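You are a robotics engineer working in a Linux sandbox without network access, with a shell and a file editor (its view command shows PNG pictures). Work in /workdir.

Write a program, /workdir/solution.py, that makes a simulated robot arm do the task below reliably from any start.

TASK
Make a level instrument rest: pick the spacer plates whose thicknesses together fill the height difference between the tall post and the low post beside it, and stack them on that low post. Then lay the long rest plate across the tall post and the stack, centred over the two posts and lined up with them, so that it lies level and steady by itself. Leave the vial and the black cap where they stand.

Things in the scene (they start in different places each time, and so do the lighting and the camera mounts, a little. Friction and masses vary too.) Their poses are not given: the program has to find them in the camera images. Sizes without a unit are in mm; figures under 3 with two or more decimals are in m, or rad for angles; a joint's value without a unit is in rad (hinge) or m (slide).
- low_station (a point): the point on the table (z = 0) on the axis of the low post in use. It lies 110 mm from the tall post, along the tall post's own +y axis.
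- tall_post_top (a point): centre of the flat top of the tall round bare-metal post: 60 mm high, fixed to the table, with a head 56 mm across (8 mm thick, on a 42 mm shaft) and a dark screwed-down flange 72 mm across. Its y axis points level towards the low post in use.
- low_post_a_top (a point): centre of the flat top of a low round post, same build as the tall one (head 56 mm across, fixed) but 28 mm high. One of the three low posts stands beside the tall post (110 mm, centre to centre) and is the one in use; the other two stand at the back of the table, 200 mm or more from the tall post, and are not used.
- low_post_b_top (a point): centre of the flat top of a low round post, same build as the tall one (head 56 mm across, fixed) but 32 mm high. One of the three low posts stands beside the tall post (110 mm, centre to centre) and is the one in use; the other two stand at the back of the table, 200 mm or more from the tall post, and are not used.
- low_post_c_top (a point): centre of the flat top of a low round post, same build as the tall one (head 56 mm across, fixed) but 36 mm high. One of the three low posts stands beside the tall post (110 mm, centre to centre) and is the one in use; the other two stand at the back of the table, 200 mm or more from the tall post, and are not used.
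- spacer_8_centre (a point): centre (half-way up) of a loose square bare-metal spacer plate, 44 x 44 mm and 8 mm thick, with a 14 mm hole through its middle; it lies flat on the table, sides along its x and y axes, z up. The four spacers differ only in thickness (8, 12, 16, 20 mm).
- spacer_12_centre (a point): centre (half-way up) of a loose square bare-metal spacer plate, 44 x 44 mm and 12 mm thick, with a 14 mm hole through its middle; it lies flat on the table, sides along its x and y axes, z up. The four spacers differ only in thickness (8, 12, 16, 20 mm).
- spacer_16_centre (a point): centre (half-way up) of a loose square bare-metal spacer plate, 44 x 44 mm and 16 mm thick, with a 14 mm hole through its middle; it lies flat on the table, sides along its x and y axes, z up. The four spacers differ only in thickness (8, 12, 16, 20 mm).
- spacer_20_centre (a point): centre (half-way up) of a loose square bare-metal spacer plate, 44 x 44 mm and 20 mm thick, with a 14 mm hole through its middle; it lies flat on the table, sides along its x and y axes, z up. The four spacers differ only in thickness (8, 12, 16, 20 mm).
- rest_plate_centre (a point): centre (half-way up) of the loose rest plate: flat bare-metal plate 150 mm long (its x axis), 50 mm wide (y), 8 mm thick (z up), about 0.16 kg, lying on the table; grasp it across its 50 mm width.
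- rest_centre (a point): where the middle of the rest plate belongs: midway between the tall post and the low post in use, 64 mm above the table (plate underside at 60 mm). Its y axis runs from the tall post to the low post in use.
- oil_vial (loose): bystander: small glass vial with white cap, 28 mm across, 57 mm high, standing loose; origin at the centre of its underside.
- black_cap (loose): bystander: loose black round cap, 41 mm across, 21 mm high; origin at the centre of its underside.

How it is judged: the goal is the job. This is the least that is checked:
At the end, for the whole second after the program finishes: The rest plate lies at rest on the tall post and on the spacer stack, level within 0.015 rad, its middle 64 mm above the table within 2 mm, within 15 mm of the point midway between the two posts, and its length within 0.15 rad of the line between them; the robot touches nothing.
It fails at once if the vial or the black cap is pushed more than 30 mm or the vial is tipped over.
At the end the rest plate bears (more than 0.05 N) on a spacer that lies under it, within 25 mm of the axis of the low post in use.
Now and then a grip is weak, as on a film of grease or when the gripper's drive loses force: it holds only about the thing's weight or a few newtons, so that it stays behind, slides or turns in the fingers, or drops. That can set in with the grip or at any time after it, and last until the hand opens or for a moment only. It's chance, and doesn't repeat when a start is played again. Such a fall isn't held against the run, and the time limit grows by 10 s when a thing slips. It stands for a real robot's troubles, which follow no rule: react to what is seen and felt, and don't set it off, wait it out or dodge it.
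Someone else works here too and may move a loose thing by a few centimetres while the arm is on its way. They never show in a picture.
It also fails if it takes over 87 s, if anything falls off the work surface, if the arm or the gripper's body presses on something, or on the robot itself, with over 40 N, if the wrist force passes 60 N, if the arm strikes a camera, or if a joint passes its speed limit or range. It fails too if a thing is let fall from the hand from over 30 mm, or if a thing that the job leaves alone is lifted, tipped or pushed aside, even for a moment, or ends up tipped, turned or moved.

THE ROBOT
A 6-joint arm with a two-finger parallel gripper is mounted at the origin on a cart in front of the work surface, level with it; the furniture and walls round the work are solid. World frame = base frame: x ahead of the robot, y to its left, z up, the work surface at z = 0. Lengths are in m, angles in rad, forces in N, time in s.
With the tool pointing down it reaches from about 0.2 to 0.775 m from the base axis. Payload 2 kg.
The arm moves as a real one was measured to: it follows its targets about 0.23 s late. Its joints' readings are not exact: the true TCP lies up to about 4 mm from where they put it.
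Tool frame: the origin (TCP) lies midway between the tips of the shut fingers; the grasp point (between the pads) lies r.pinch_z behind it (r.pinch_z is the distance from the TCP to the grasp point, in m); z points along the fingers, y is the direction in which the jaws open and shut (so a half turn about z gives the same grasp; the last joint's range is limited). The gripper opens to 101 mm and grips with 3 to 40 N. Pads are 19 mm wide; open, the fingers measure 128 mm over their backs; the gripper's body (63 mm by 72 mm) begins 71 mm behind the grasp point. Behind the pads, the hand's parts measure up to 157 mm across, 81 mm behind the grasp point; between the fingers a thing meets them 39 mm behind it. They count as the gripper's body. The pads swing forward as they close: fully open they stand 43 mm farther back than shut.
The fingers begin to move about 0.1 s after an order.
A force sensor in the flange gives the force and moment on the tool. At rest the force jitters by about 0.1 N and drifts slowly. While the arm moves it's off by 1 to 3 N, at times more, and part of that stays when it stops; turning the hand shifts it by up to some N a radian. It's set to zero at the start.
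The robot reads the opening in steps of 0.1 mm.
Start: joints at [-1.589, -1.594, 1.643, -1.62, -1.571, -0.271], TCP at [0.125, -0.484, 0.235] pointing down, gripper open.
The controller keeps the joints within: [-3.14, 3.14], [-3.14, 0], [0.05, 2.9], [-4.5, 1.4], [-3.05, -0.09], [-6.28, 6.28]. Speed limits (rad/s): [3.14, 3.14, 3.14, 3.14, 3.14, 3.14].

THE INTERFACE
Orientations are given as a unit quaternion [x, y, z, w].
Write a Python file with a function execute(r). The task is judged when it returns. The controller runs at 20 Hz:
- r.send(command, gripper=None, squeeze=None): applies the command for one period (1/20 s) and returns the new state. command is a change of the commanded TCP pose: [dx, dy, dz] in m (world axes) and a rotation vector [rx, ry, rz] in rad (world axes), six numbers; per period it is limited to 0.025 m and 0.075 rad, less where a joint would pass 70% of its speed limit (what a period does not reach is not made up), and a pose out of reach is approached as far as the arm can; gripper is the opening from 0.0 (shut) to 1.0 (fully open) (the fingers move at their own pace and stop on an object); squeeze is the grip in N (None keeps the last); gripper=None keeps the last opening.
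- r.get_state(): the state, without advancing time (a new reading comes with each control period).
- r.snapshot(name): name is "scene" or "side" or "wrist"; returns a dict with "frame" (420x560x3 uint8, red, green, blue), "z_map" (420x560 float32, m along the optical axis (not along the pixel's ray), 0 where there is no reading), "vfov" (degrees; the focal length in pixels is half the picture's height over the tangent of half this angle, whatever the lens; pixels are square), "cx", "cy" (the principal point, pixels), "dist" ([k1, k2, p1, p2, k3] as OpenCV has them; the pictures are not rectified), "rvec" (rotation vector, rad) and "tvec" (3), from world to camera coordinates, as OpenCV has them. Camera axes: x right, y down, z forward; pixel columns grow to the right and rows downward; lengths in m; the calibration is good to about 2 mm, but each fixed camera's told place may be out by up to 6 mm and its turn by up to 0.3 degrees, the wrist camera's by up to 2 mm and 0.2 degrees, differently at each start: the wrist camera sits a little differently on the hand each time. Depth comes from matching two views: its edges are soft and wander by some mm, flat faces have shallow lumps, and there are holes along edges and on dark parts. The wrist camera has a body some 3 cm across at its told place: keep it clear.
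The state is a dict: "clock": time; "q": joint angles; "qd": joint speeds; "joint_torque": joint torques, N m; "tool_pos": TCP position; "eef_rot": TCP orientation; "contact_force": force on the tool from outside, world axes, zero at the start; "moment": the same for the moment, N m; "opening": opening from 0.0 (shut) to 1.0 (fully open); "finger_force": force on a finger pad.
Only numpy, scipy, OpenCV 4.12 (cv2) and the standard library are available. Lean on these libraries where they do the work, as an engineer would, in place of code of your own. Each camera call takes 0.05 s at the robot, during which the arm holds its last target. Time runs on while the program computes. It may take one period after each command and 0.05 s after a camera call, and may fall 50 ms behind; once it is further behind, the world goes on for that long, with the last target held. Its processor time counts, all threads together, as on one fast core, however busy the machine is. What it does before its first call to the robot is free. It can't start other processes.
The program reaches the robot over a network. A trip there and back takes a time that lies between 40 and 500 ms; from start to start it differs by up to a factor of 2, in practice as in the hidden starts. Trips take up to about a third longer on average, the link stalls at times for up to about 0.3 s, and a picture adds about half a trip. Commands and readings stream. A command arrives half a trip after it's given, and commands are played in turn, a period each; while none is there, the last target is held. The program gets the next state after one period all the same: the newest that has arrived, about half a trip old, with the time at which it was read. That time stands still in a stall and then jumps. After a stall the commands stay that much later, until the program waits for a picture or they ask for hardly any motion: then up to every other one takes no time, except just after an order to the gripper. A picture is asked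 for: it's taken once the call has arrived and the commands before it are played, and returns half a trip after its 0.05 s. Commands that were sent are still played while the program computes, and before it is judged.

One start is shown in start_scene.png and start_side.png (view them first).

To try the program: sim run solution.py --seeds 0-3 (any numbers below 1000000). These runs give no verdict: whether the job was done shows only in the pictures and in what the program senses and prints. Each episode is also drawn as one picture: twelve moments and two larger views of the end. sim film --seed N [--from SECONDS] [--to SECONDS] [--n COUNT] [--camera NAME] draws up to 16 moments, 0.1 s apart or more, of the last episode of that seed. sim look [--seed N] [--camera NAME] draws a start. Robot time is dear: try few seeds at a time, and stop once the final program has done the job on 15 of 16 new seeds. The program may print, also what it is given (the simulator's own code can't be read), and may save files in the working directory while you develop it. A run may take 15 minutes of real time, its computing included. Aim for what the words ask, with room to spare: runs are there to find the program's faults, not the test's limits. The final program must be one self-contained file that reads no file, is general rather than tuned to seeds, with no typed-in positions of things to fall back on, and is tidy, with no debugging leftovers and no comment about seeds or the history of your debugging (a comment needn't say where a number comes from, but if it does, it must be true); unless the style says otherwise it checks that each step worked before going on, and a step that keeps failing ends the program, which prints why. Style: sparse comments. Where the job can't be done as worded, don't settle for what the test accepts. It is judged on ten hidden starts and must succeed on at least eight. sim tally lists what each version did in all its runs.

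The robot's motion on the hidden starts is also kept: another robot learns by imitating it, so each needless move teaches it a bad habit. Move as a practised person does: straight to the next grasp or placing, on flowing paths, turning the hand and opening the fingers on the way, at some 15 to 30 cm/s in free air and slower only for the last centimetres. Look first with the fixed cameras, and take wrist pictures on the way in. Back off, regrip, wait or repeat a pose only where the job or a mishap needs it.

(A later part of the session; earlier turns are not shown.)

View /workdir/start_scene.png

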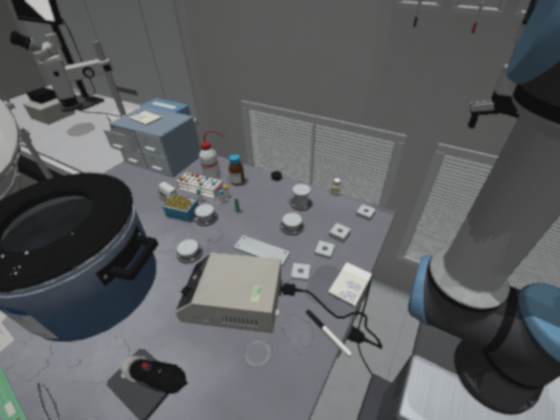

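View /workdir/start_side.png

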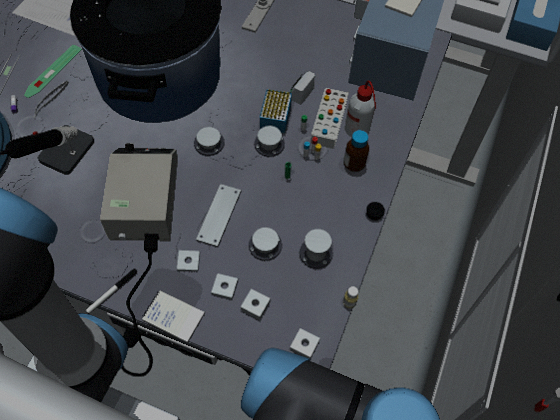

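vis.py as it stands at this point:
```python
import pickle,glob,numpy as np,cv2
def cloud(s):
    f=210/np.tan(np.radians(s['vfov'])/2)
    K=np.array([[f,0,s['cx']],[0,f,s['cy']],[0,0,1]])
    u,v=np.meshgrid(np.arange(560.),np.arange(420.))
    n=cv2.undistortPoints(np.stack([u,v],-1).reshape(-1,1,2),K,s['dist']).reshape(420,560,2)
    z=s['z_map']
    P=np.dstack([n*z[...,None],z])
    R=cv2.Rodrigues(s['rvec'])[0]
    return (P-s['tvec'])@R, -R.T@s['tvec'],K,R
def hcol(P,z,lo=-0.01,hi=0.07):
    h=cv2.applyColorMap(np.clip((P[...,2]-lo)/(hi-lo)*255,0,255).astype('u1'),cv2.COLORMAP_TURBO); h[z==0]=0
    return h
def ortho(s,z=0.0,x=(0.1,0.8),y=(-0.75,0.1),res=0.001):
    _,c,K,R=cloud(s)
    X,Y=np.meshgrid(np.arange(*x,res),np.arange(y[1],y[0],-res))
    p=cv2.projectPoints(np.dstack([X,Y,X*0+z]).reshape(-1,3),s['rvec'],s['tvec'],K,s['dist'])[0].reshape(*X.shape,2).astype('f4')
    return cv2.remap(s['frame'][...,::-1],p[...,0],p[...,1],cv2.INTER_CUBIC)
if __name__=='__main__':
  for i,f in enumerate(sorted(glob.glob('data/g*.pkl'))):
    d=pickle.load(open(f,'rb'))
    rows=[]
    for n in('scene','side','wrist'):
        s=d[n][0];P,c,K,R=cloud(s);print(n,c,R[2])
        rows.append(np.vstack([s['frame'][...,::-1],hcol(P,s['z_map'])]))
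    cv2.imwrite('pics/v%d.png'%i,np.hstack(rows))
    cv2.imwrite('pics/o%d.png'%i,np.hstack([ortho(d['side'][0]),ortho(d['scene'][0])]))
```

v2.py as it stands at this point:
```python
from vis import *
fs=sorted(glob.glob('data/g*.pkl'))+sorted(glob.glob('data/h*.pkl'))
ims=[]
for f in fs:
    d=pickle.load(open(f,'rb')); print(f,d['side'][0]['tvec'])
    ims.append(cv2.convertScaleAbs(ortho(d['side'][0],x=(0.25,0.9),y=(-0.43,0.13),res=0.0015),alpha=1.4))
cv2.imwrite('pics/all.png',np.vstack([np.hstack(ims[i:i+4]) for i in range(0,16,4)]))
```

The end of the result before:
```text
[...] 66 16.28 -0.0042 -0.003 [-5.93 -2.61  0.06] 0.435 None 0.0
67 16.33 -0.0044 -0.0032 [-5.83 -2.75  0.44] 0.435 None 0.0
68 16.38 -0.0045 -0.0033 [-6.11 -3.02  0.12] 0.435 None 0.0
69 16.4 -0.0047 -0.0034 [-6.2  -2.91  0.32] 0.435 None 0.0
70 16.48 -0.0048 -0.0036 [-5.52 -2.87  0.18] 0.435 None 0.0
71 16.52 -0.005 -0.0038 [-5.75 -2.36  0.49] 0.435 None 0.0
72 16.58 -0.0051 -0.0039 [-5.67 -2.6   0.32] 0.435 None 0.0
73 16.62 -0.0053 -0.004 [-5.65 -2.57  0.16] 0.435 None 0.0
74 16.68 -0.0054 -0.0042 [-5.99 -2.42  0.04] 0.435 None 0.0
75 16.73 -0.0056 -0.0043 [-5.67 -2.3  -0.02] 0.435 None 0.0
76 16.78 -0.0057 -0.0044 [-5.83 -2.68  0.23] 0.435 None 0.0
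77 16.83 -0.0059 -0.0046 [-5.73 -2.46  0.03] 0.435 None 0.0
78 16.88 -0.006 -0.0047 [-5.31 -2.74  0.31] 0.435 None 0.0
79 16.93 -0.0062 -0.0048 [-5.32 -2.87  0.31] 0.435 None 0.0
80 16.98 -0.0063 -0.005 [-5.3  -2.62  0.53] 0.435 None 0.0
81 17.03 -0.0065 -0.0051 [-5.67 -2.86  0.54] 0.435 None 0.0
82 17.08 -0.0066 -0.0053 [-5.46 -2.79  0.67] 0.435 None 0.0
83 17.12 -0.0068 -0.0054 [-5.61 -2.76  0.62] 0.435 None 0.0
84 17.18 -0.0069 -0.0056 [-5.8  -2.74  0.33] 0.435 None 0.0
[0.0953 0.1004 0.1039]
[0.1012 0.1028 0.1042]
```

```bash
cd /workdir; cat > v5.py <<'E'
from vis import *
from scipy.spatial.transform import Rotation as Ro
np.set_printoptions(precision=2,suppress=True,linewidth=200)
for f in sorted(glob.glob('data/g*.pkl')):
    d=pickle.load(open(f,'rb'));s=d['wrist'][0];st=d['state']
    g=s['frame'].mean(2)
    dark=np.clip((60-g)/45,0,1)
    C=cloud(s)[0];T=(C-st['tool_pos'])@Ro.from_quat(st['eef_rot']).as_matrix()
    print(f,'rows',[round(300-dark[270:300,u].sum(),2) for u in (65,435)],'cols',dark[300,70:130].sum()+70,440-dark[300,390:440].sum(),
      [np.median(T[v:v+12,u:u+30][s['z_map'][v:v+12,u:u+30]>0],0)*1000 for u,v in((50,300),(420,300),(30,405),(420,405))])
# hand envelope
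log,pics=pickle.load(open('data/ex1.pkl','rb'))
for k in (3,6,8):
    t,s,st,P,i=pics[k];C=cloud(s)[0];T=((C-st['tool_pos'])@Ro.from_quat(st['eef_rot']).as_matrix())[s['z_map']>0]*1000
    print(st['opening']*101)
    for z in range(0,-100,-8):
        Q=T[(T[:,2]<z)&(T[:,2]>z-8)&(abs(T[:,0])<35)&(abs(T[:,1])<85)]
        if len(Q)>50: print('  ',z,np.percentile(Q[:,1],[1,99]),np.percentile(Q[:,0],[50,95]))
t,s,st,P,i=pics[1];C=cloud(s)[0]
print(C[172,275:345,2]*1000); print(C[88,325:395,2]*1000)
E
python3 v5.py
```

```text
data/g0_870.pkl rows [np.float64(281.89), np.float64(282.0)] cols 96.0 405.0 [array([  6.36, -53.72, -57.61]), array([  6.64,  54.6 , -57.71]), array([  6.72, -40.43, -99.37]), array([  7.14,  42.16, -99.32])]
data/g1_868.pkl rows [np.float64(277.26), np.float64(289.18)] cols 90.48148148148148 414.85925925925926 [array([  6.09, -53.7 , -56.96]), array([  7.34,  54.82, -58.8 ]), array([  7.31, -39.85, -99.89]), array([  7.52,  41.97, -99.58])]
data/g2_869.pkl rows [np.float64(279.32), np.float64(283.0)] cols 96.42222222222222 404.0 [array([  6.19, -54.71, -57.71]), array([  6.85,  54.37, -58.15]), array([  6.79, -40.19, -99.5 ]), array([  7.06,  42.12, -99.18])]
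data/g3_872.pkl rows [np.float64(278.29), np.float64(279.0)] cols 93.99259259259259 404.0 [array([  7.07, -53.03, -58.49]), array([  7.79,  54.07, -59.22]), array([   7.94,  -39.45, -100.64]), array([   8.41,   41.58, -100.45])]
70.69499007936507
   0 [-67.85  61.51] [-7.85  1.05]
   -8 [-70.73  58.61] [-1.05  4.9 ]
   -16 [-61.21  54.84] [5.55 7.37]
   -24 [-57.2   53.58] [5.95 7.33]
   -32 [-58.72  66.78] [5.66 7.39]
   -40 [-79.15  55.86] [3.94 7.35]
   -48 [-73.63  68.65] [3.13 6.26]
   -56 [-68.98  67.96] [2.62 6.29]
   -64 [-64.25  63.23] [3.08 7.3 ]
   -72 [-59.8   60.14] [3.61 7.41]
   -80 [-53.58  53.8 ] [6.32 7.46]
   -88 [-45.6  45.9] [6.94 9.14]
   -96 [-37.83  38.41] [10.41 11.36]
43.926984126984124
   0 [-79.34  68.99] [-2.65  5.46]
   -8 [-61.34  53.37] [5.47 8.06]
   -16 [-42.8   42.22] [5.93 7.83]
   -24 [-44.89  45.54] [6.13 7.58]
   -32 [-45.69  40.83] [3.43 7.18]
   -40 [-53.21  52.42] [2.79 4.85]
   -48 [-53.24  51.22] [2.46 7.09]
   -56 [-50.02  49.36] [5.58 7.39]
   -64 [-46.47  46.6 ] [6.32 7.61]
   -72 [-42.31  42.88] [6.39 7.5 ]
   -80 [-38.21  38.94] [6.59 7.62]
   -88 [-34.65  35.37] [7.05 9.45]
   -96 [-29.56  30.93] [10.52 11.35]
-0.0
   0 [-46.53  37.68] [5.91 7.29]
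   -8 [-42.05  35.85] [6.41 7.52]
   -16 [-37.65  36.6 ] [6.61 7.73]
   -24 [-34.26  31.97] [4.16 7.57]
   -32 [-27.86  28.64] [2.84 6.12]
   -40 [-30.63  30.16] [2.87 6.71]
   -48 [-30.03  28.21] [6.58 7.73]
   -56 [-30.18  27.92] [6.61 7.56]
   -64 [-30.59  27.41] [6.65 7.63]
   -72 [-28.69  27.25] [6.56 7.53]
   -80 [-26.55  26.53] [6.62 7.67]
   -88 [-28.15  26.73] [7.12 9.8 ]
   -96 [-25.75  26.57] [10.57 11.41]
[-1.43 -2.5  -2.79 -2.17 -0.51  0.18  0.81  2.02  4.79  6.05  6.76  6.63  7.64  5.44  6.94  7.04  5.16  6.98  6.29  6.98  6.89  5.29  4.89  4.35  2.14  0.84 -0.79 -0.02 -0.98 -2.61 -2.63 -2.53 -2.24
 -1.25 -1.42 -3.99 -1.5  -0.56 -0.22 -0.87  1.21  1.21  4.41  6.2   5.64  6.64  6.99  6.08  7.48  6.75  5.56  5.13  7.22  4.99  5.53  3.5   1.45 -1.71 -2.9  -1.78 -1.37 -2.23 -0.69 -0.09 -1.04 -1.89
 -0.15  0.43 -1.42  0.37]
[  2.02   3.42   7.03  10.7   12.77  14.53  15.44  16.22  16.72  14.81  15.58  15.97  16.16  16.89  15.1   14.97  15.88  15.37  14.35  17.04  14.67  14.62  14.13  12.14   5.99   4.22   0.93   0.14
   2.24  -0.16  -1.23   1.05  -0.43   0.67  -0.5    0.07   0.17   2.35   2.88   5.05 408.03 408.03  11.45  12.73  13.36  13.99  14.1   14.98  15.26  14.    14.03  14.22  15.24  15.32  15.67  13.8
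  14.62  14.32  13.33  12.93  12.1    6.57   1.29  -0.39  -0.8   -2.    -1.12  -1.31  -2.58  -0.58]
```

```bash
cd /workdir; cat > solution.py <<'E'
"""Stack spacers on the low post, then lay the rest plate level across it and the tall post.

The fixed cameras give the rough layout; wrist depth gives heights and exact poses.
Poses are 4x4 matrices. A thing's pose is that of the centre of its top face, z up.
"""
from dataclasses import dataclass
from itertools import combinations

import cv2
import numpy as np
from scipy.ndimage import gaussian_filter1d
from scipy.optimize import least_squares
from scipy.spatial.transform import Rotation
from scipy.special import expit

TALL_HEIGHT = 0.060
LOW_HEIGHTS = (0.028, 0.032, 0.036)
POST_PITCH = 0.110
SPACER_THICKNESSES = (0.008, 0.012, 0.016, 0.020)
PLATE_THICKNESS = 0.008

MAX_OPENING = 0.101
SQUEEZE = 20.0
PERIOD = 0.05
CRUISE, CREEP, ACCEL = 0.28, 0.04, 0.9
TURN_RADIUS = 0.2       # path length that one radian of hand rotation counts for
TRAVEL_Z = 0.085        # lowest point of hand or load on the way
SURVEY_Z = 0.235
MAX_TRIES = 5
CELL = 0.002
UP = np.array([0.0, 0.0, 1.0])
POINT_DOWN = np.diag([1.0, -1.0, -1.0, 1.0])


class Mishap(Exception):
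    """A step went wrong and may be tried again."""


class GiveUp(Exception):
    """The job cannot be finished."""


# ---------------------------------------------------------------- geometry

def rigid(rotation, position):
    pose = np.eye(4)
    pose[:3, :3], pose[:3, 3] = rotation, position
    return pose


def level(xy=(0.0, 0.0), z=0.0, yaw=0.0):
    c, s = np.cos(yaw), np.sin(yaw)
    return rigid([[c, -s, 0], [s, c, 0], [0, 0, 1]], [xy[0], xy[1], z])


def on_plane(point, normal):
    x = np.cross([0.0, 1.0, 0.0], normal)
    x /= np.linalg.norm(x)
    return rigid(np.c_[x, np.cross(normal, x), normal], point)


def into(pose, points):
    return (points - pose[:3, 3]) @ pose[:3, :3]


def yaw_of(pose):
    return np.arctan2(pose[1, 0], pose[0, 0])


def tilt_of(pose):
    return np.arccos(min(abs(pose[2, 2]), 1.0))


def wrap(angle, period=2 * np.pi):
    return (angle + period / 2) % period - period / 2


def apart(a, b):
    return np.linalg.norm(a[:2] - b[:2])


def fit_plane(points, keep, bands):
    """Plane through the points, refitted to those within each band in turn."""
    centre = points[keep].mean(0)
    design = np.c_[points[:, :2] - centre[:2], np.ones(len(points))]
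    for band in bands:
        coef = np.linalg.lstsq(design[keep], points[keep, 2], rcond=None)[0]
        near = np.abs(design @ coef - points[:, 2]) < band
        keep = near if near.sum() >= 6 else keep
    normal = np.array([-coef[0], -coef[1], 1.0])
    return on_plane([centre[0], centre[1], coef[2]], normal / np.linalg.norm(normal))


def tip_setback(opening):
    """How far behind the TCP the fingertips stand; they swing on 55 mm links."""
    link, shut = 0.055, 0.0032
    return np.sqrt(link**2 - shut**2) - np.sqrt(link**2 - (shut + opening / 2)**2)


class Shape:
    """Outline of a top face, with its signed distance drawn at a range of turns."""

    def __init__(self, length, width, symmetry, turns, hole=0.0):
        self.length, self.width, self.symmetry, self.hole = length, width, symmetry, hole
        self.radius = (np.hypot(length, width) if symmetry else width) / 2
        self.cells = int((self.radius + 0.010) / CELL)
        y, x = np.mgrid[-self.cells:self.cells + 1, -self.cells:self.cells + 1] * CELL
        self.yaws = np.arange(turns) * symmetry / turns
        self.stencils = [self.distance(x, y, yaw).astype(np.float32) for yaw in self.yaws]

    def distance(self, x, y, yaw=0.0):
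        if not self.symmetry:
            return np.hypot(x, y) - self.radius
        c, s = np.cos(yaw), np.sin(yaw)
        outer = np.maximum(np.abs(c * x + s * y) - self.length / 2,
                           np.abs(c * y - s * x) - self.width / 2)
        return np.maximum(outer, self.hole / 2 - np.hypot(x, y)) if self.hole else outer


SPACER = Shape(0.044, 0.044, np.pi / 2, 9, hole=0.014)
PLATE = Shape(0.150, 0.050, np.pi, 24)
POST = Shape(0.056, 0.056, 0.0, 1)


# ---------------------------------------------------------------- perception

class Camera:
    def __init__(self, shot):
        rows, cols = shot["z_map"].shape
        self.focal = rows / 2 / np.tan(np.radians(shot["vfov"]) / 2)
        self.matrix = np.array([[self.focal, 0, shot["cx"]], [0, self.focal, shot["cy"]], [0, 0, 1]])
        self.dist = np.asarray(shot["dist"], float)
        x, y = cv2.initInverseRectificationMap(self.matrix, self.dist, np.eye(3), np.eye(3),
                                               (cols, rows), cv2.CV_32FC1)
        self.rays = np.dstack([x, y, np.ones_like(x)])

    @staticmethod
    def told_pose(shot):
        return np.linalg.inv(rigid(cv2.Rodrigues(np.asarray(shot["rvec"], float))[0], shot["tvec"]))


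class View:
    """A picture as a point cloud, in a frame levelled so that the table is at z = 0."""

    def __init__(self, shot, camera, table_band):
        self.camera, self.frame = camera, shot["frame"]
        read = (shot["z_map"] > 0).astype(np.float32)
        weight = cv2.GaussianBlur(read, (5, 5), 1.0)
        depth = cv2.GaussianBlur(shot["z_map"], (5, 5), 1.0) / np.maximum(weight, 1e-3)
        self.valid = weight > 0.7
        local = camera.rays * depth[..., None]
        told = camera.told_pose(shot)

        sample = local[::6, ::6][self.valid[::6, ::6]] @ told[:3, :3].T + told[:3, 3]
        sample = sample[(np.abs(sample[:, 2]) < 0.02) & (np.hypot(*sample[:, :2].T) < 0.9)]
        self.to_robot = np.eye(4)
        if len(sample) > 200:
            counts, edges = np.histogram(sample[:, 2], 20, (-0.02, 0.02))
            near = np.abs(sample[:, 2] - edges[counts.argmax()] - 0.001) < 1.5 * table_band
            table = fit_plane(sample, near, [table_band] * 3)
            self.to_robot = table @ level(-table[:2, 3])
        self.pose = np.linalg.inv(self.to_robot) @ told
        self.points = cv2.transform(local, self.pose[:3])

    def mask_hand(self, hand):
        """Drop the hand's own pixels, so that neither it nor its fringe counts as a thing."""
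        x, y, z = cv2.split(cv2.transform(self.points, np.linalg.inv(hand)[:3]))
        own = self.valid & (z < -0.016) & (np.abs(x) < 0.04) & (np.abs(y) < 0.085)
        self.valid &= cv2.dilate(own.astype(np.uint8), np.ones((9, 9), np.uint8)) == 0

    def rectify(self, plane, cells):
        """Pixel maps for a square grid centred on a plane's origin."""
        grid = np.linalg.inv(self.pose) @ plane @ level((-cells * CELL, -cells * CELL))
        homography = grid[:3, [0, 1, 3]] * [CELL, CELL, 1.0]
        return cv2.initUndistortRectifyMap(self.camera.matrix, self.camera.dist,
                                           np.linalg.inv(homography), np.eye(3),
                                           (2 * cells + 1, 2 * cells + 1), cv2.CV_32FC1)

    def heights(self, plane, maps):
        """Height over the plane of what is seen through each cell, and where that is known."""
        points = cv2.remap(self.points, *maps, cv2.INTER_LINEAR)
        known = cv2.remap(self.valid.view(np.uint8), *maps, cv2.INTER_NEAREST) > 0
        return into(plane, points)[..., 2], known

    def cloud(self):
        return self.points[::3, ::3][self.valid[::3, ::3]]


def spot(view, shape, height, tolerance, least_score):
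    """Poses, best first, where a fixed camera shows a bright face of this shape and height."""
    cells = 170
    plane = level((0.5, 0.0), height)
    plane[1, 3] = np.clip(view.points[210, 280, 1], -0.15, 0.15)
    maps = view.rectify(plane, cells)
    grey = cv2.remap(cv2.cvtColor(view.frame, cv2.COLOR_RGB2GRAY), *maps, cv2.INTER_LINEAR)
    grey = np.log(grey.astype(np.float32) + 20)
    over, known = view.heights(plane, maps)
    fitting = (known & (np.abs(over) < tolerance)).astype(np.float32)
    scores = []
    for stencil in shape.stencils:
        inside, rim = stencil < 0, (stencil >= 0) & (stencil < 0.007)
        both = (inside | rim).astype(np.float32)
        kernel = (inside - inside.sum() / both.sum()) * both
        kernel = (kernel / np.linalg.norm(kernel)).astype(np.float32)
        spread = cv2.filter2D(grey**2, -1, both) - cv2.filter2D(grey, -1, both)**2 / both.sum()
        scores.append(cv2.filter2D(grey, -1, kernel) / np.sqrt(np.maximum(spread, 0) + 1e-3 * both.sum()))
    score = np.max(scores, 0) * (cv2.blur(fitting, (15, 15)) > 0.6)
    found = []
    while score.max() > least_score:
        row, col = np.unravel_index(score.argmax(), score.shape)
        yaw = shape.yaws[np.argmax([s[row, col] for s in scores])]
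        found.append((plane @ level(((col - cells) * CELL, (row - cells) * CELL), 0.0, yaw), score.max()))
        cv2.circle(score, (int(col), int(row)), int(1.3 * shape.radius / CELL), 0.0, -1)
    return found


@dataclass
class Face:
    shape: Shape
    pose: np.ndarray
    seen: float
    score: float

    @property
    def centre(self):
        return self.pose[:3, 3]


def fit_face(view, plane, shape, reach):
    """Fit an outline to the flat patch at a plane's origin; hidden parts count neither way."""
    cells = shape.cells + int(reach / CELL)
    over, known = view.heights(plane, view.rectify(plane, cells))
    known &= over < 0.0025
    solid = np.clip(1.25 + over / 0.004, 0, 1)
    votes = ((2 * solid - 1) * known).astype(np.float32)
    matches = [cv2.minMaxLoc(cv2.matchTemplate(
        votes, (s < 0).astype(np.float32) - ((s > 0.001) & (s < 0.007)), cv2.TM_CCORR))
        for s in shape.stencils]
    best = int(np.argmax([m[1] for m in matches]))
    start = np.r_[(np.array(matches[best][3]) + shape.cells - cells) * CELL, shape.yaws[best], 0.0005]
    y, x = np.mgrid[-cells:cells + 1, -cells:cells + 1] * CELL

    def distance(p, where=...):
        return shape.distance(x[where] - p[0], y[where] - p[1], p[2])

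    def agreement(p):
        d = distance(p)
        inside, rim = d < -0.003, (d > 0.002) & (d < 0.007)
        return (min(known[inside].mean(), known[rim].mean()),
                solid[inside].dot(known[inside]) / max(known[inside].sum(), 1),
                1 - solid[rim].dot(known[rim]) / max(known[rim].sum(), 1))

    seen, filled, free = agreement(start)
    if seen < 0.25 or filled < 0.8 or free < 0.6:
        return None
    edge = known & (np.abs(distance(start)) < 0.006)
    stiffness = np.array([100.0, 100.0, 1.0, 2000.0])
    p = least_squares(lambda p: np.r_[expit(-(distance(p, edge) + p[3]) / 0.0008) - solid[edge],
                                      (p - start) * stiffness],
                      start, x_scale=[0.001, 0.001, 0.03, 0.001], ftol=1e-3, max_nfev=12).x
    seen, filled, free = agreement(p)
    hole = known & (np.hypot(x - p[0], y - p[1]) < 0.004)
    holed = hole.any() and solid[hole].mean() < 0.6
    if seen < 0.3 or filled < 0.93 or free < 0.75 or holed != (shape.hole > 0):
        return None

    inner = known & (distance(p) < -0.004)
    top = fit_plane(np.c_[x[inner], y[inner], over[inner]], np.ones(inner.sum(), bool), [0.0015] * 2)
    pose = plane @ top @ level(p[:2] - top[:2, 3], 0.0, p[2])
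    return Face(shape, pose, seen, seen * filled * free)


def find_faces(view):
    """Tops of spacers, posts and the plate in a wrist view, level or leaning."""
    points = cv2.pyrDown(view.points)
    valid = cv2.erode(view.valid.view(np.uint8), np.ones((3, 3), np.uint8))[::2, ::2] > 0
    normals = np.cross(cv2.Sobel(points, -1, 1, 0), cv2.Sobel(points, -1, 0, 1)) / 64
    area = np.linalg.norm(normals, axis=2)
    flat = valid & (np.abs(normals[..., 2]) > 0.8 * area) & (points[..., 2] > 0.0045)
    _, labels, stats, _ = cv2.connectedComponentsWithStats(flat.view(np.uint8), connectivity=4)
    faces = []
    for label in 1 + np.argsort(-stats[1:, cv2.CC_STAT_AREA])[:20]:
        member = labels == label
        patch, size = points[member], area[member].sum()
        if len(patch) < 15 or not 1e-4 < size < 0.011:
            continue
        plane = fit_plane(patch, np.ones(len(patch), bool), [0.002, 0.0015, 0.0015])
        centre = plane[:3, 3]
        if centre[2] > 0.14 or any(abs(into(f.pose, centre)[2]) < 0.003
                                   and apart(f.centre, centre) < 0.022 for f in faces):
            continue
        if size < 4e-4 or tilt_of(plane) < 0.04:
            plane = level(centre, np.median(patch[:, 2]))
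        extent = np.linalg.norm(patch - centre, axis=1).max()
        if size > 0.0028 or extent > 0.04:
            options = [(PLATE, 0.05)] * (size > 0.0015) + [(SPACER, extent)] * (size > 0.003)
        else:
            options = [(SPACER, 0.02), (POST, 0.02)]
        for shape, reach in options:
            face = fit_face(view, plane, shape, reach)
            if face:
                faces.append(face)
    return faces
E
cat > t1.py <<'E'
import pickle,glob,time,numpy as np,cv2
cv2.setNumThreads(1)
from solution import *
np.set_printoptions(precision=3,suppress=True,linewidth=220)
fs=sorted(glob.glob('data/g*.pkl'))+sorted(glob.glob('data/h*.pkl'))
for f in fs:
    d=pickle.load(open(f,'rb'))
    for n in('side','scene'):
        t=time.process_time()
        s=d[n][0];v=View(s,Camera(s),0.006);t1=time.process_time()
        o=[spot(v,SPACER,.014,.014,.4),spot(v,PLATE,.008,.008,.4),spot(v,POST,.06,.014,.4),spot(v,POST,.032,.012,.4)]
        print(f[5:12],n,'%.2f %.2f'%(t1-t,time.process_time()-t1))
        for k,l in zip('SPTL',o): print('    ',k,' '.join('(%.0f,%.0f|%.2f)'%(p[0,3]*1e3,p[1,3]*1e3,sc) for p,sc in l[:6]))
log,pics=pickle.load(open('data/ex1.pkl','rb'))
cam=Camera(pics[0][1]); st=pickle.load(open(fs[0],'rb'))
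mount=np.linalg.inv(Camera.told_pose(st['wrist'][0]))@rigid(Rotation.from_quat(st['state']['eef_rot']).as_matrix(),st['state']['tool_pos'])
for tag,s,*_ in pics[:6]:
    t=time.process_time();v=View(s,cam,.002);v.mask_hand(v.pose@mount);t1=time.process_time();F=find_faces(v);print(tag,t1-t,time.process_time()-t1)
    for f in F: print('   ',f.shape.length,f.centre*1000,'yaw %.1f tilt %.3f seen %.2f sc %.2f'%(np.degrees(yaw_of(f.pose)),tilt_of(f.pose),f.seen,f.score))
E
OMP_NUM_THREADS=1 OPENBLAS_NUM_THREADS=1 python3 t1.py
```

```text
g0_870. side 0.06 0.59
     S (404,-232|0.90) (430,-116|0.85) (456,-24|0.84) (368,-304|0.83) (636,-202|0.59) (334,-32|0.55)
     P (600,-46|0.88) (822,72|0.49) (306,-64|0.46) (670,-314|0.43)
     T (596,-310|0.86)
     L (784,-60|0.85) (624,-206|0.81) (766,38|0.77)
g0_870. scene 0.05 0.55
     S (430,-118|0.86) (456,-32|0.86) (404,-228|0.85) (366,-312|0.83) (636,-224|0.67) (334,-28|0.53)
     P (600,-50|0.72) (446,-80|0.46) (310,-44|0.46) (824,-126|0.46) (386,-280|0.43) (780,106|0.43)
     T (596,-314|0.67) (840,-44|0.52)
     L (626,-206|0.85) (786,-68|0.83) (768,34|0.83) (812,-254|0.56)
g1_868. side 0.05 0.53
     S (402,-230|0.83) (382,-326|0.82) (434,-112|0.81) (442,-44|0.81) (340,-38|0.54) (336,-98|0.54)
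     P (602,-46|0.75) (840,54|0.55) (814,-104|0.47) (314,-70|0.46) (632,52|0.44)
     T (598,-278|0.80)
     L (776,-68|0.80) (568,-172|0.79) (776,46|0.69)
g1_868. scene 0.05 0.52
     S (442,-32|0.84) (404,-226|0.82) (434,-114|0.82) (384,-316|0.78) (790,-72|0.65) (648,-24|0.56)
     P (604,-42|0.57) (838,36|0.56) (704,144|0.51) (318,-42|0.45) (614,-210|0.43)
     T (598,-270|0.83) (840,-42|0.59)
     L (568,-164|0.83) (774,-58|0.82) (776,48|0.77) (820,-250|0.51)
g2_869. side 0.05 0.55
     S (448,-110|0.83) (396,-308|0.82) (446,-18|0.79) (414,-222|0.78) (774,-62|0.57) (344,-28|0.54)
     P (608,-32|0.77) (822,80|0.50) (344,-34|0.47) (640,66|0.47) (736,162|0.46) (806,-22|0.43)
     T (588,-304|0.83)
     L (616,-196|0.81) (762,-66|0.79) (764,46|0.75)
g2_869. scene 0.04 0.56
     S (440,-26|0.84) (442,-104|0.84) (408,-222|0.81) (388,-312|0.81) (774,-78|0.64) (338,-22|0.53)
     P (602,-34|0.65) (444,-62|0.51) (314,-38|0.46) (804,-244|0.45) (396,-278|0.45) (764,130|0.43)
     T (840,-28|0.65) (580,-300|0.52)
     L (612,-204|0.83) (758,-64|0.82) (762,46|0.80) (814,-246|0.54)
g3_872. side 0.05 0.55
     S (408,-236|0.85) (428,-330|0.84) (430,-112|0.78) (456,-44|0.76) (342,-36|0.54) (338,-96|0.54)
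     P (608,-38|0.71) (316,-70|0.47) (316,116|0.46) (840,-52|0.46) (738,164|0.43) (814,74|0.42)
     T (580,-318|0.77)
     L (574,-208|0.78) (776,-56|0.76) (758,44|0.69)
g3_872. scene 0.05 0.54
     S (408,-236|0.81) (428,-120|0.78) (430,-324|0.78) (454,-48|0.78) (774,40|0.59) (840,-272|0.56)
     P (608,-40|0.53) (318,-304|0.49) (706,142|0.49) (318,-44|0.46) (840,-76|0.45) (798,96|0.42)
     T (578,-320|0.77) (840,-48|0.53)
     L (574,-210|0.82) (776,-60|0.82) (758,48|0.77) (824,-256|0.44)
h179921 side 0.05 0.54
     S (420,-120|0.86) (426,-24|0.84) (422,-308|0.83) (438,-218|0.82) (754,64|0.55) (338,-92|0.53)
     P (594,-36|0.86) (318,190|0.52) (316,-66|0.49) (814,-94|0.45) (802,78|0.43) (658,-162|0.43)
     T (600,-306|0.83)
     L (776,-56|0.83) (610,-198|0.83) (742,56|0.75)
h179921 scene 0.05 0.56
     S (426,-18|0.84) (422,-118|0.84) (440,-226|0.81) (424,-312|0.80) (758,50|0.64) (642,-30|0.56)
     P (594,-36|0.72) (434,-278|0.48) (320,-42|0.47) (822,-106|0.46) (768,128|0.45)
     T (602,-308|0.79) (840,-40|0.56)
     L (612,-202|0.86) (776,-56|0.84) (744,60|0.82) (822,-250|0.48)
h179921 side 0.05 0.56
     S (430,-132|0.80) (394,-314|0.75) (422,-200|0.73) (436,-18|0.73) (332,-92|0.54) (626,-160|0.54)
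     P (568,-56|0.80) (614,54|0.51) (310,190|0.50) (310,-80|0.49) (820,4|0.47) (658,-120|0.43)
     T (600,-272|0.78)
     L (790,-50|0.81) (616,-164|0.77) (752,48|0.67)
h179921 scene 0.05 0.52
     S (430,-132|0.81) (436,-24|0.78) (394,-326|0.75) (420,-216|0.73) (616,-64|0.53) (338,-30|0.51)
     P (570,-62|0.72) (310,-304|0.52) (704,146|0.50) (312,-44|0.49) (816,50|0.47) (816,-116|0.44)
     T (602,-282|0.84) (840,-48|0.56)
     L (792,-56|0.81) (618,-170|0.81) (758,36|0.78)
h179921 side 0.05 0.52
     S (410,-124|0.81) (452,-40|0.80) (384,-306|0.77) (416,-214|0.77) (646,-192|0.57) (774,-46|0.56)
     P (612,-48|0.77) (840,54|0.52) (624,54|0.49) (308,-86|0.49) (680,-152|0.44) (800,-86|0.41)
     T (612,-300|0.79) (840,-64|0.41)
     L (636,-194|0.80) (760,-52|0.78) (772,46|0.70)
h179921 scene 0.05 0.51
     S (456,-32|0.83) (414,-122|0.81) (420,-216|0.78) (386,-314|0.75) (662,-32|0.56) (562,-52|0.54)
     P (616,-48|0.80) (840,34|0.53) (702,140|0.50) (312,-80|0.46) (314,-274|0.42)
     T (614,-300|0.72) (840,-36|0.56)
     L (642,-190|0.83) (768,-50|0.82) (780,44|0.78) (820,-254|0.44)
h179921 side 0.05 0.51
     S (418,-322|0.85) (412,-116|0.78) (396,-216|0.76) (458,-20|0.75) (334,-92|0.53) (340,-32|0.52)
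     P (596,-48|0.78) (312,-80|0.51) (622,56|0.51) (312,190|0.50) (682,-140|0.48) (736,160|0.45)
     T (612,-280|0.77)
     L (628,-170|0.78) (764,-80|0.76) (766,44|0.72)
h179921 scene 0.04 0.50
     S (418,-120|0.77) (424,-320|0.76) (462,-26|0.76) (400,-228|0.74) (840,-272|0.60) (786,30|0.60)
     P (600,-52|0.72) (318,-82|0.50) (834,-104|0.45) (766,130|0.45) (442,172|0.43) (692,-206|0.41)
     T (618,-284|0.85)
     L (634,-180|0.84) (770,-86|0.83) (770,42|0.79)
h179921 side 0.04 0.49
     S (434,-220|0.88) (446,-114|0.86) (426,-322|0.85) (446,-26|0.84) (802,-54|0.59) (556,-32|0.55)
     P (612,-38|0.81) (826,86|0.45) (310,-74|0.44) (692,-308|0.43) (312,-188|0.42)
     T (616,-308|0.80)
     L (788,-60|0.85) (642,-200|0.84) (772,52|0.71)
h179921 scene 0.04 0.49
     S (446,-114|0.83) (434,-224|0.82) (446,-38|0.81) (426,-332|0.78) (804,-82|0.57) (338,-26|0.53)
     P (840,32|0.58) (614,-46|0.55) (726,158|0.48) (314,-40|0.44) (450,-90|0.43) (686,-218|0.42)
     T (840,-46|0.65) (618,-316|0.64)
     L (644,-214|0.83) (788,-64|0.81) (774,44|0.77) (818,-254|0.54)
h179921 side 0.04 0.53
     S (434,-46|0.85) (418,-224|0.84) (416,-330|0.83) (418,-142|0.61) (760,38|0.58) (520,-64|0.55)
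     P (574,-64|0.77) (606,36|0.51) (312,172|0.50) (310,-78|0.49) (710,136|0.45) (808,-40|0.43)
     T (584,-280|0.85) (840,-84|0.43)
     L (562,-174|0.84) (774,-90|0.83) (746,30|0.78)
h179921 scene 0.05 0.52
     S (440,-36|0.86) (428,-124|0.85) (426,-220|0.84) (424,-332|0.81) (582,-178|0.66) (840,-272|0.62)
     P (582,-56|0.77) (710,146|0.50) (320,-46|0.48) (320,-300|0.44)
     T (592,-274|0.87) (840,-44|0.50)
     L (786,-86|0.87) (572,-162|0.85) (758,40|0.85) (824,-256|0.48)
h179921 side 0.05 0.52
     S (442,-26|0.85) (402,-204|0.83) (428,-304|0.83) (446,-102|0.82) (764,50|0.54) (536,-24|0.54)
     P (590,-32|0.79) (308,-62|0.48) (810,76|0.47) (684,-310|0.43) (822,-216|0.42) (622,66|0.41)
     T (610,-304|0.85)
     L (792,-76|0.88) (594,-196|0.84) (752,44|0.76)
h179921 scene 0.05 0.53
     S (444,-26|0.86) (404,-216|0.83) (448,-110|0.82) (430,-322|0.78) (772,28|0.62) (638,-48|0.53)
     P (590,-40|0.64) (312,-304|0.52) (704,138|0.49) (312,-44|0.49) (816,50|0.44) (646,-260|0.43)
     T (612,-316|0.78) (840,-46|0.57)
     L (598,-210|0.85) (758,38|0.82) (796,-86|0.80) (424,-300|0.72) (820,-256|0.40)
h179921 side 0.04 0.52
     S (430,-116|0.88) (444,-226|0.86) (456,-40|0.84) (412,-318|0.83) (778,-38|0.62) (540,-52|0.57)
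     P (596,-58|0.89) (620,54|0.49) (342,-40|0.47) (806,-230|0.45) (780,12|0.44) (316,118|0.43)
     T (582,-296|0.91)
     L (614,-190|0.91) (766,-44|0.90) (758,52|0.89)
h179921 scene 0.04 0.52
     S (450,-38|0.79) (438,-234|0.75) (424,-128|0.75) (406,-320|0.72) (636,-64|0.54) (336,-30|0.53)
     P (590,-62|0.77) (698,150|0.49) (434,-94|0.48) (830,-232|0.46) (312,-48|0.46) (776,-16|0.46)
     T (840,-40|0.66) (574,-300|0.61)
     L (754,46|0.84) (760,-44|0.83) (608,-200|0.83) (814,-254|0.52)
h179921 side 0.05 0.52
     S (442,-20|0.89) (400,-226|0.87) (446,-108|0.85) (390,-316|0.84) (552,-62|0.56) (780,-34|0.54)
     P (608,-54|0.88) (614,56|0.51) (310,188|0.51) (310,-62|0.49) (792,36|0.43) (764,-102|0.42)
     T (582,-268|0.85)
     L (600,-160|0.84) (764,-42|0.83) (742,56|0.78)
h179921 scene 0.05 0.52
     S (402,-232|0.85) (446,-22|0.85) (448,-118|0.84) (392,-334|0.80) (556,-64|0.59) (658,-50|0.57)
     P (610,-62|0.88) (316,-46|0.47) (722,158|0.44) (444,174|0.41) (806,42|0.41) (366,-346|0.41)
     T (584,-278|0.87) (840,-50|0.59)
     L (602,-166|0.86) (768,-54|0.86) (746,42|0.85)
h179921 side 0.04 0.52
     S (438,-228|0.90) (386,-322|0.89) (428,-22|0.85) (432,-126|0.85) (796,-62|0.58) (334,-96|0.54)
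     P (616,-42|0.76) (824,72|0.46) (338,-44|0.45) (684,-318|0.42)
     T (610,-308|0.80)
     L (784,-68|0.83) (586,-202|0.83) (770,38|0.73)
h179921 scene 0.04 0.51
     S (438,-222|0.82) (428,-26|0.82) (388,-312|0.81) (434,-124|0.79) (804,-74|0.66) (340,-26|0.53)
     P (840,24|0.57) (620,-38|0.57) (708,138|0.49) (316,-42|0.44) (384,150|0.43) (640,-240|0.43)
     T (614,-308|0.80) (840,-44|0.65)
     L (590,-200|0.84) (786,-60|0.83) (776,36|0.82) (818,-252|0.55)
h179921 side 0.05 0.52
     S (410,-228|0.91) (384,-320|0.88) (438,-22|0.88) (430,-114|0.86) (642,-44|0.56) (538,-58|0.55)
     P (594,-48|0.90) (308,-70|0.46) (758,-108|0.44) (438,-62|0.44) (730,164|0.42) (814,-18|0.42)
     T (610,-278|0.86)
     L (624,-170|0.84) (760,-48|0.84) (748,56|0.80)
h179921 scene 0.05 0.50
     S (410,-224|0.86) (438,-16|0.85) (430,-120|0.84) (386,-322|0.83) (634,-182|0.66) (640,-36|0.56)
     P (594,-48|0.79) (312,-42|0.46) (734,144|0.44) (808,-104|0.43) (312,-240|0.42)
     T (610,-278|0.88) (840,-48|0.62)
     L (760,-52|0.87) (624,-166|0.87) (750,56|0.85) (816,-256|0.47)
h179921 side 0.05 0.50
     S (412,-206|0.89) (356,-306|0.88) (426,-108|0.84) (430,-28|0.82) (636,-172|0.58) (616,-68|0.58)
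     P (568,-56|0.84) (308,-68|0.50) (678,-140|0.47) (808,-98|0.46) (824,80|0.45) (670,74|0.43)
     T (600,-280|0.83)
     L (626,-176|0.83) (770,-66|0.82) (766,56|0.76)
h179921 scene 0.04 0.52
     S (414,-212|0.85) (358,-310|0.84) (434,-38|0.84) (430,-122|0.82) (620,-68|0.58) (562,-58|0.51)
     P (574,-64|0.79) (840,38|0.59) (704,146|0.49) (312,-48|0.49) (840,-96|0.46) (454,176|0.43)
     T (604,-290|0.87) (840,-54|0.56)
     L (632,-180|0.87) (780,-78|0.85) (774,50|0.83) (820,-262|0.43)
Traceback (most recent call last):
  File "/workdir/t1.py", line 18, in <module>
    t=time.process_time();v=View(s,cam,.002);v.mask_hand(v.pose@mount);t1=time.process_time();F=find_faces(v);print(tag,t1-t,time.process_time()-t1)
                                                                                                ~~~~~~~~~~^^^
  File "/workdir/solution.py", line 296, in find_faces
    options = [(PLATE, 0.05)] * (size > 0.0015) + [(SPACER, extent)] * (size > 0.003)
              ~~~~~~~~~~~~~~~~^~~~~~~~~~~~~~~~~
TypeError: can't multiply sequence by non-int of type 'numpy.bool'
```

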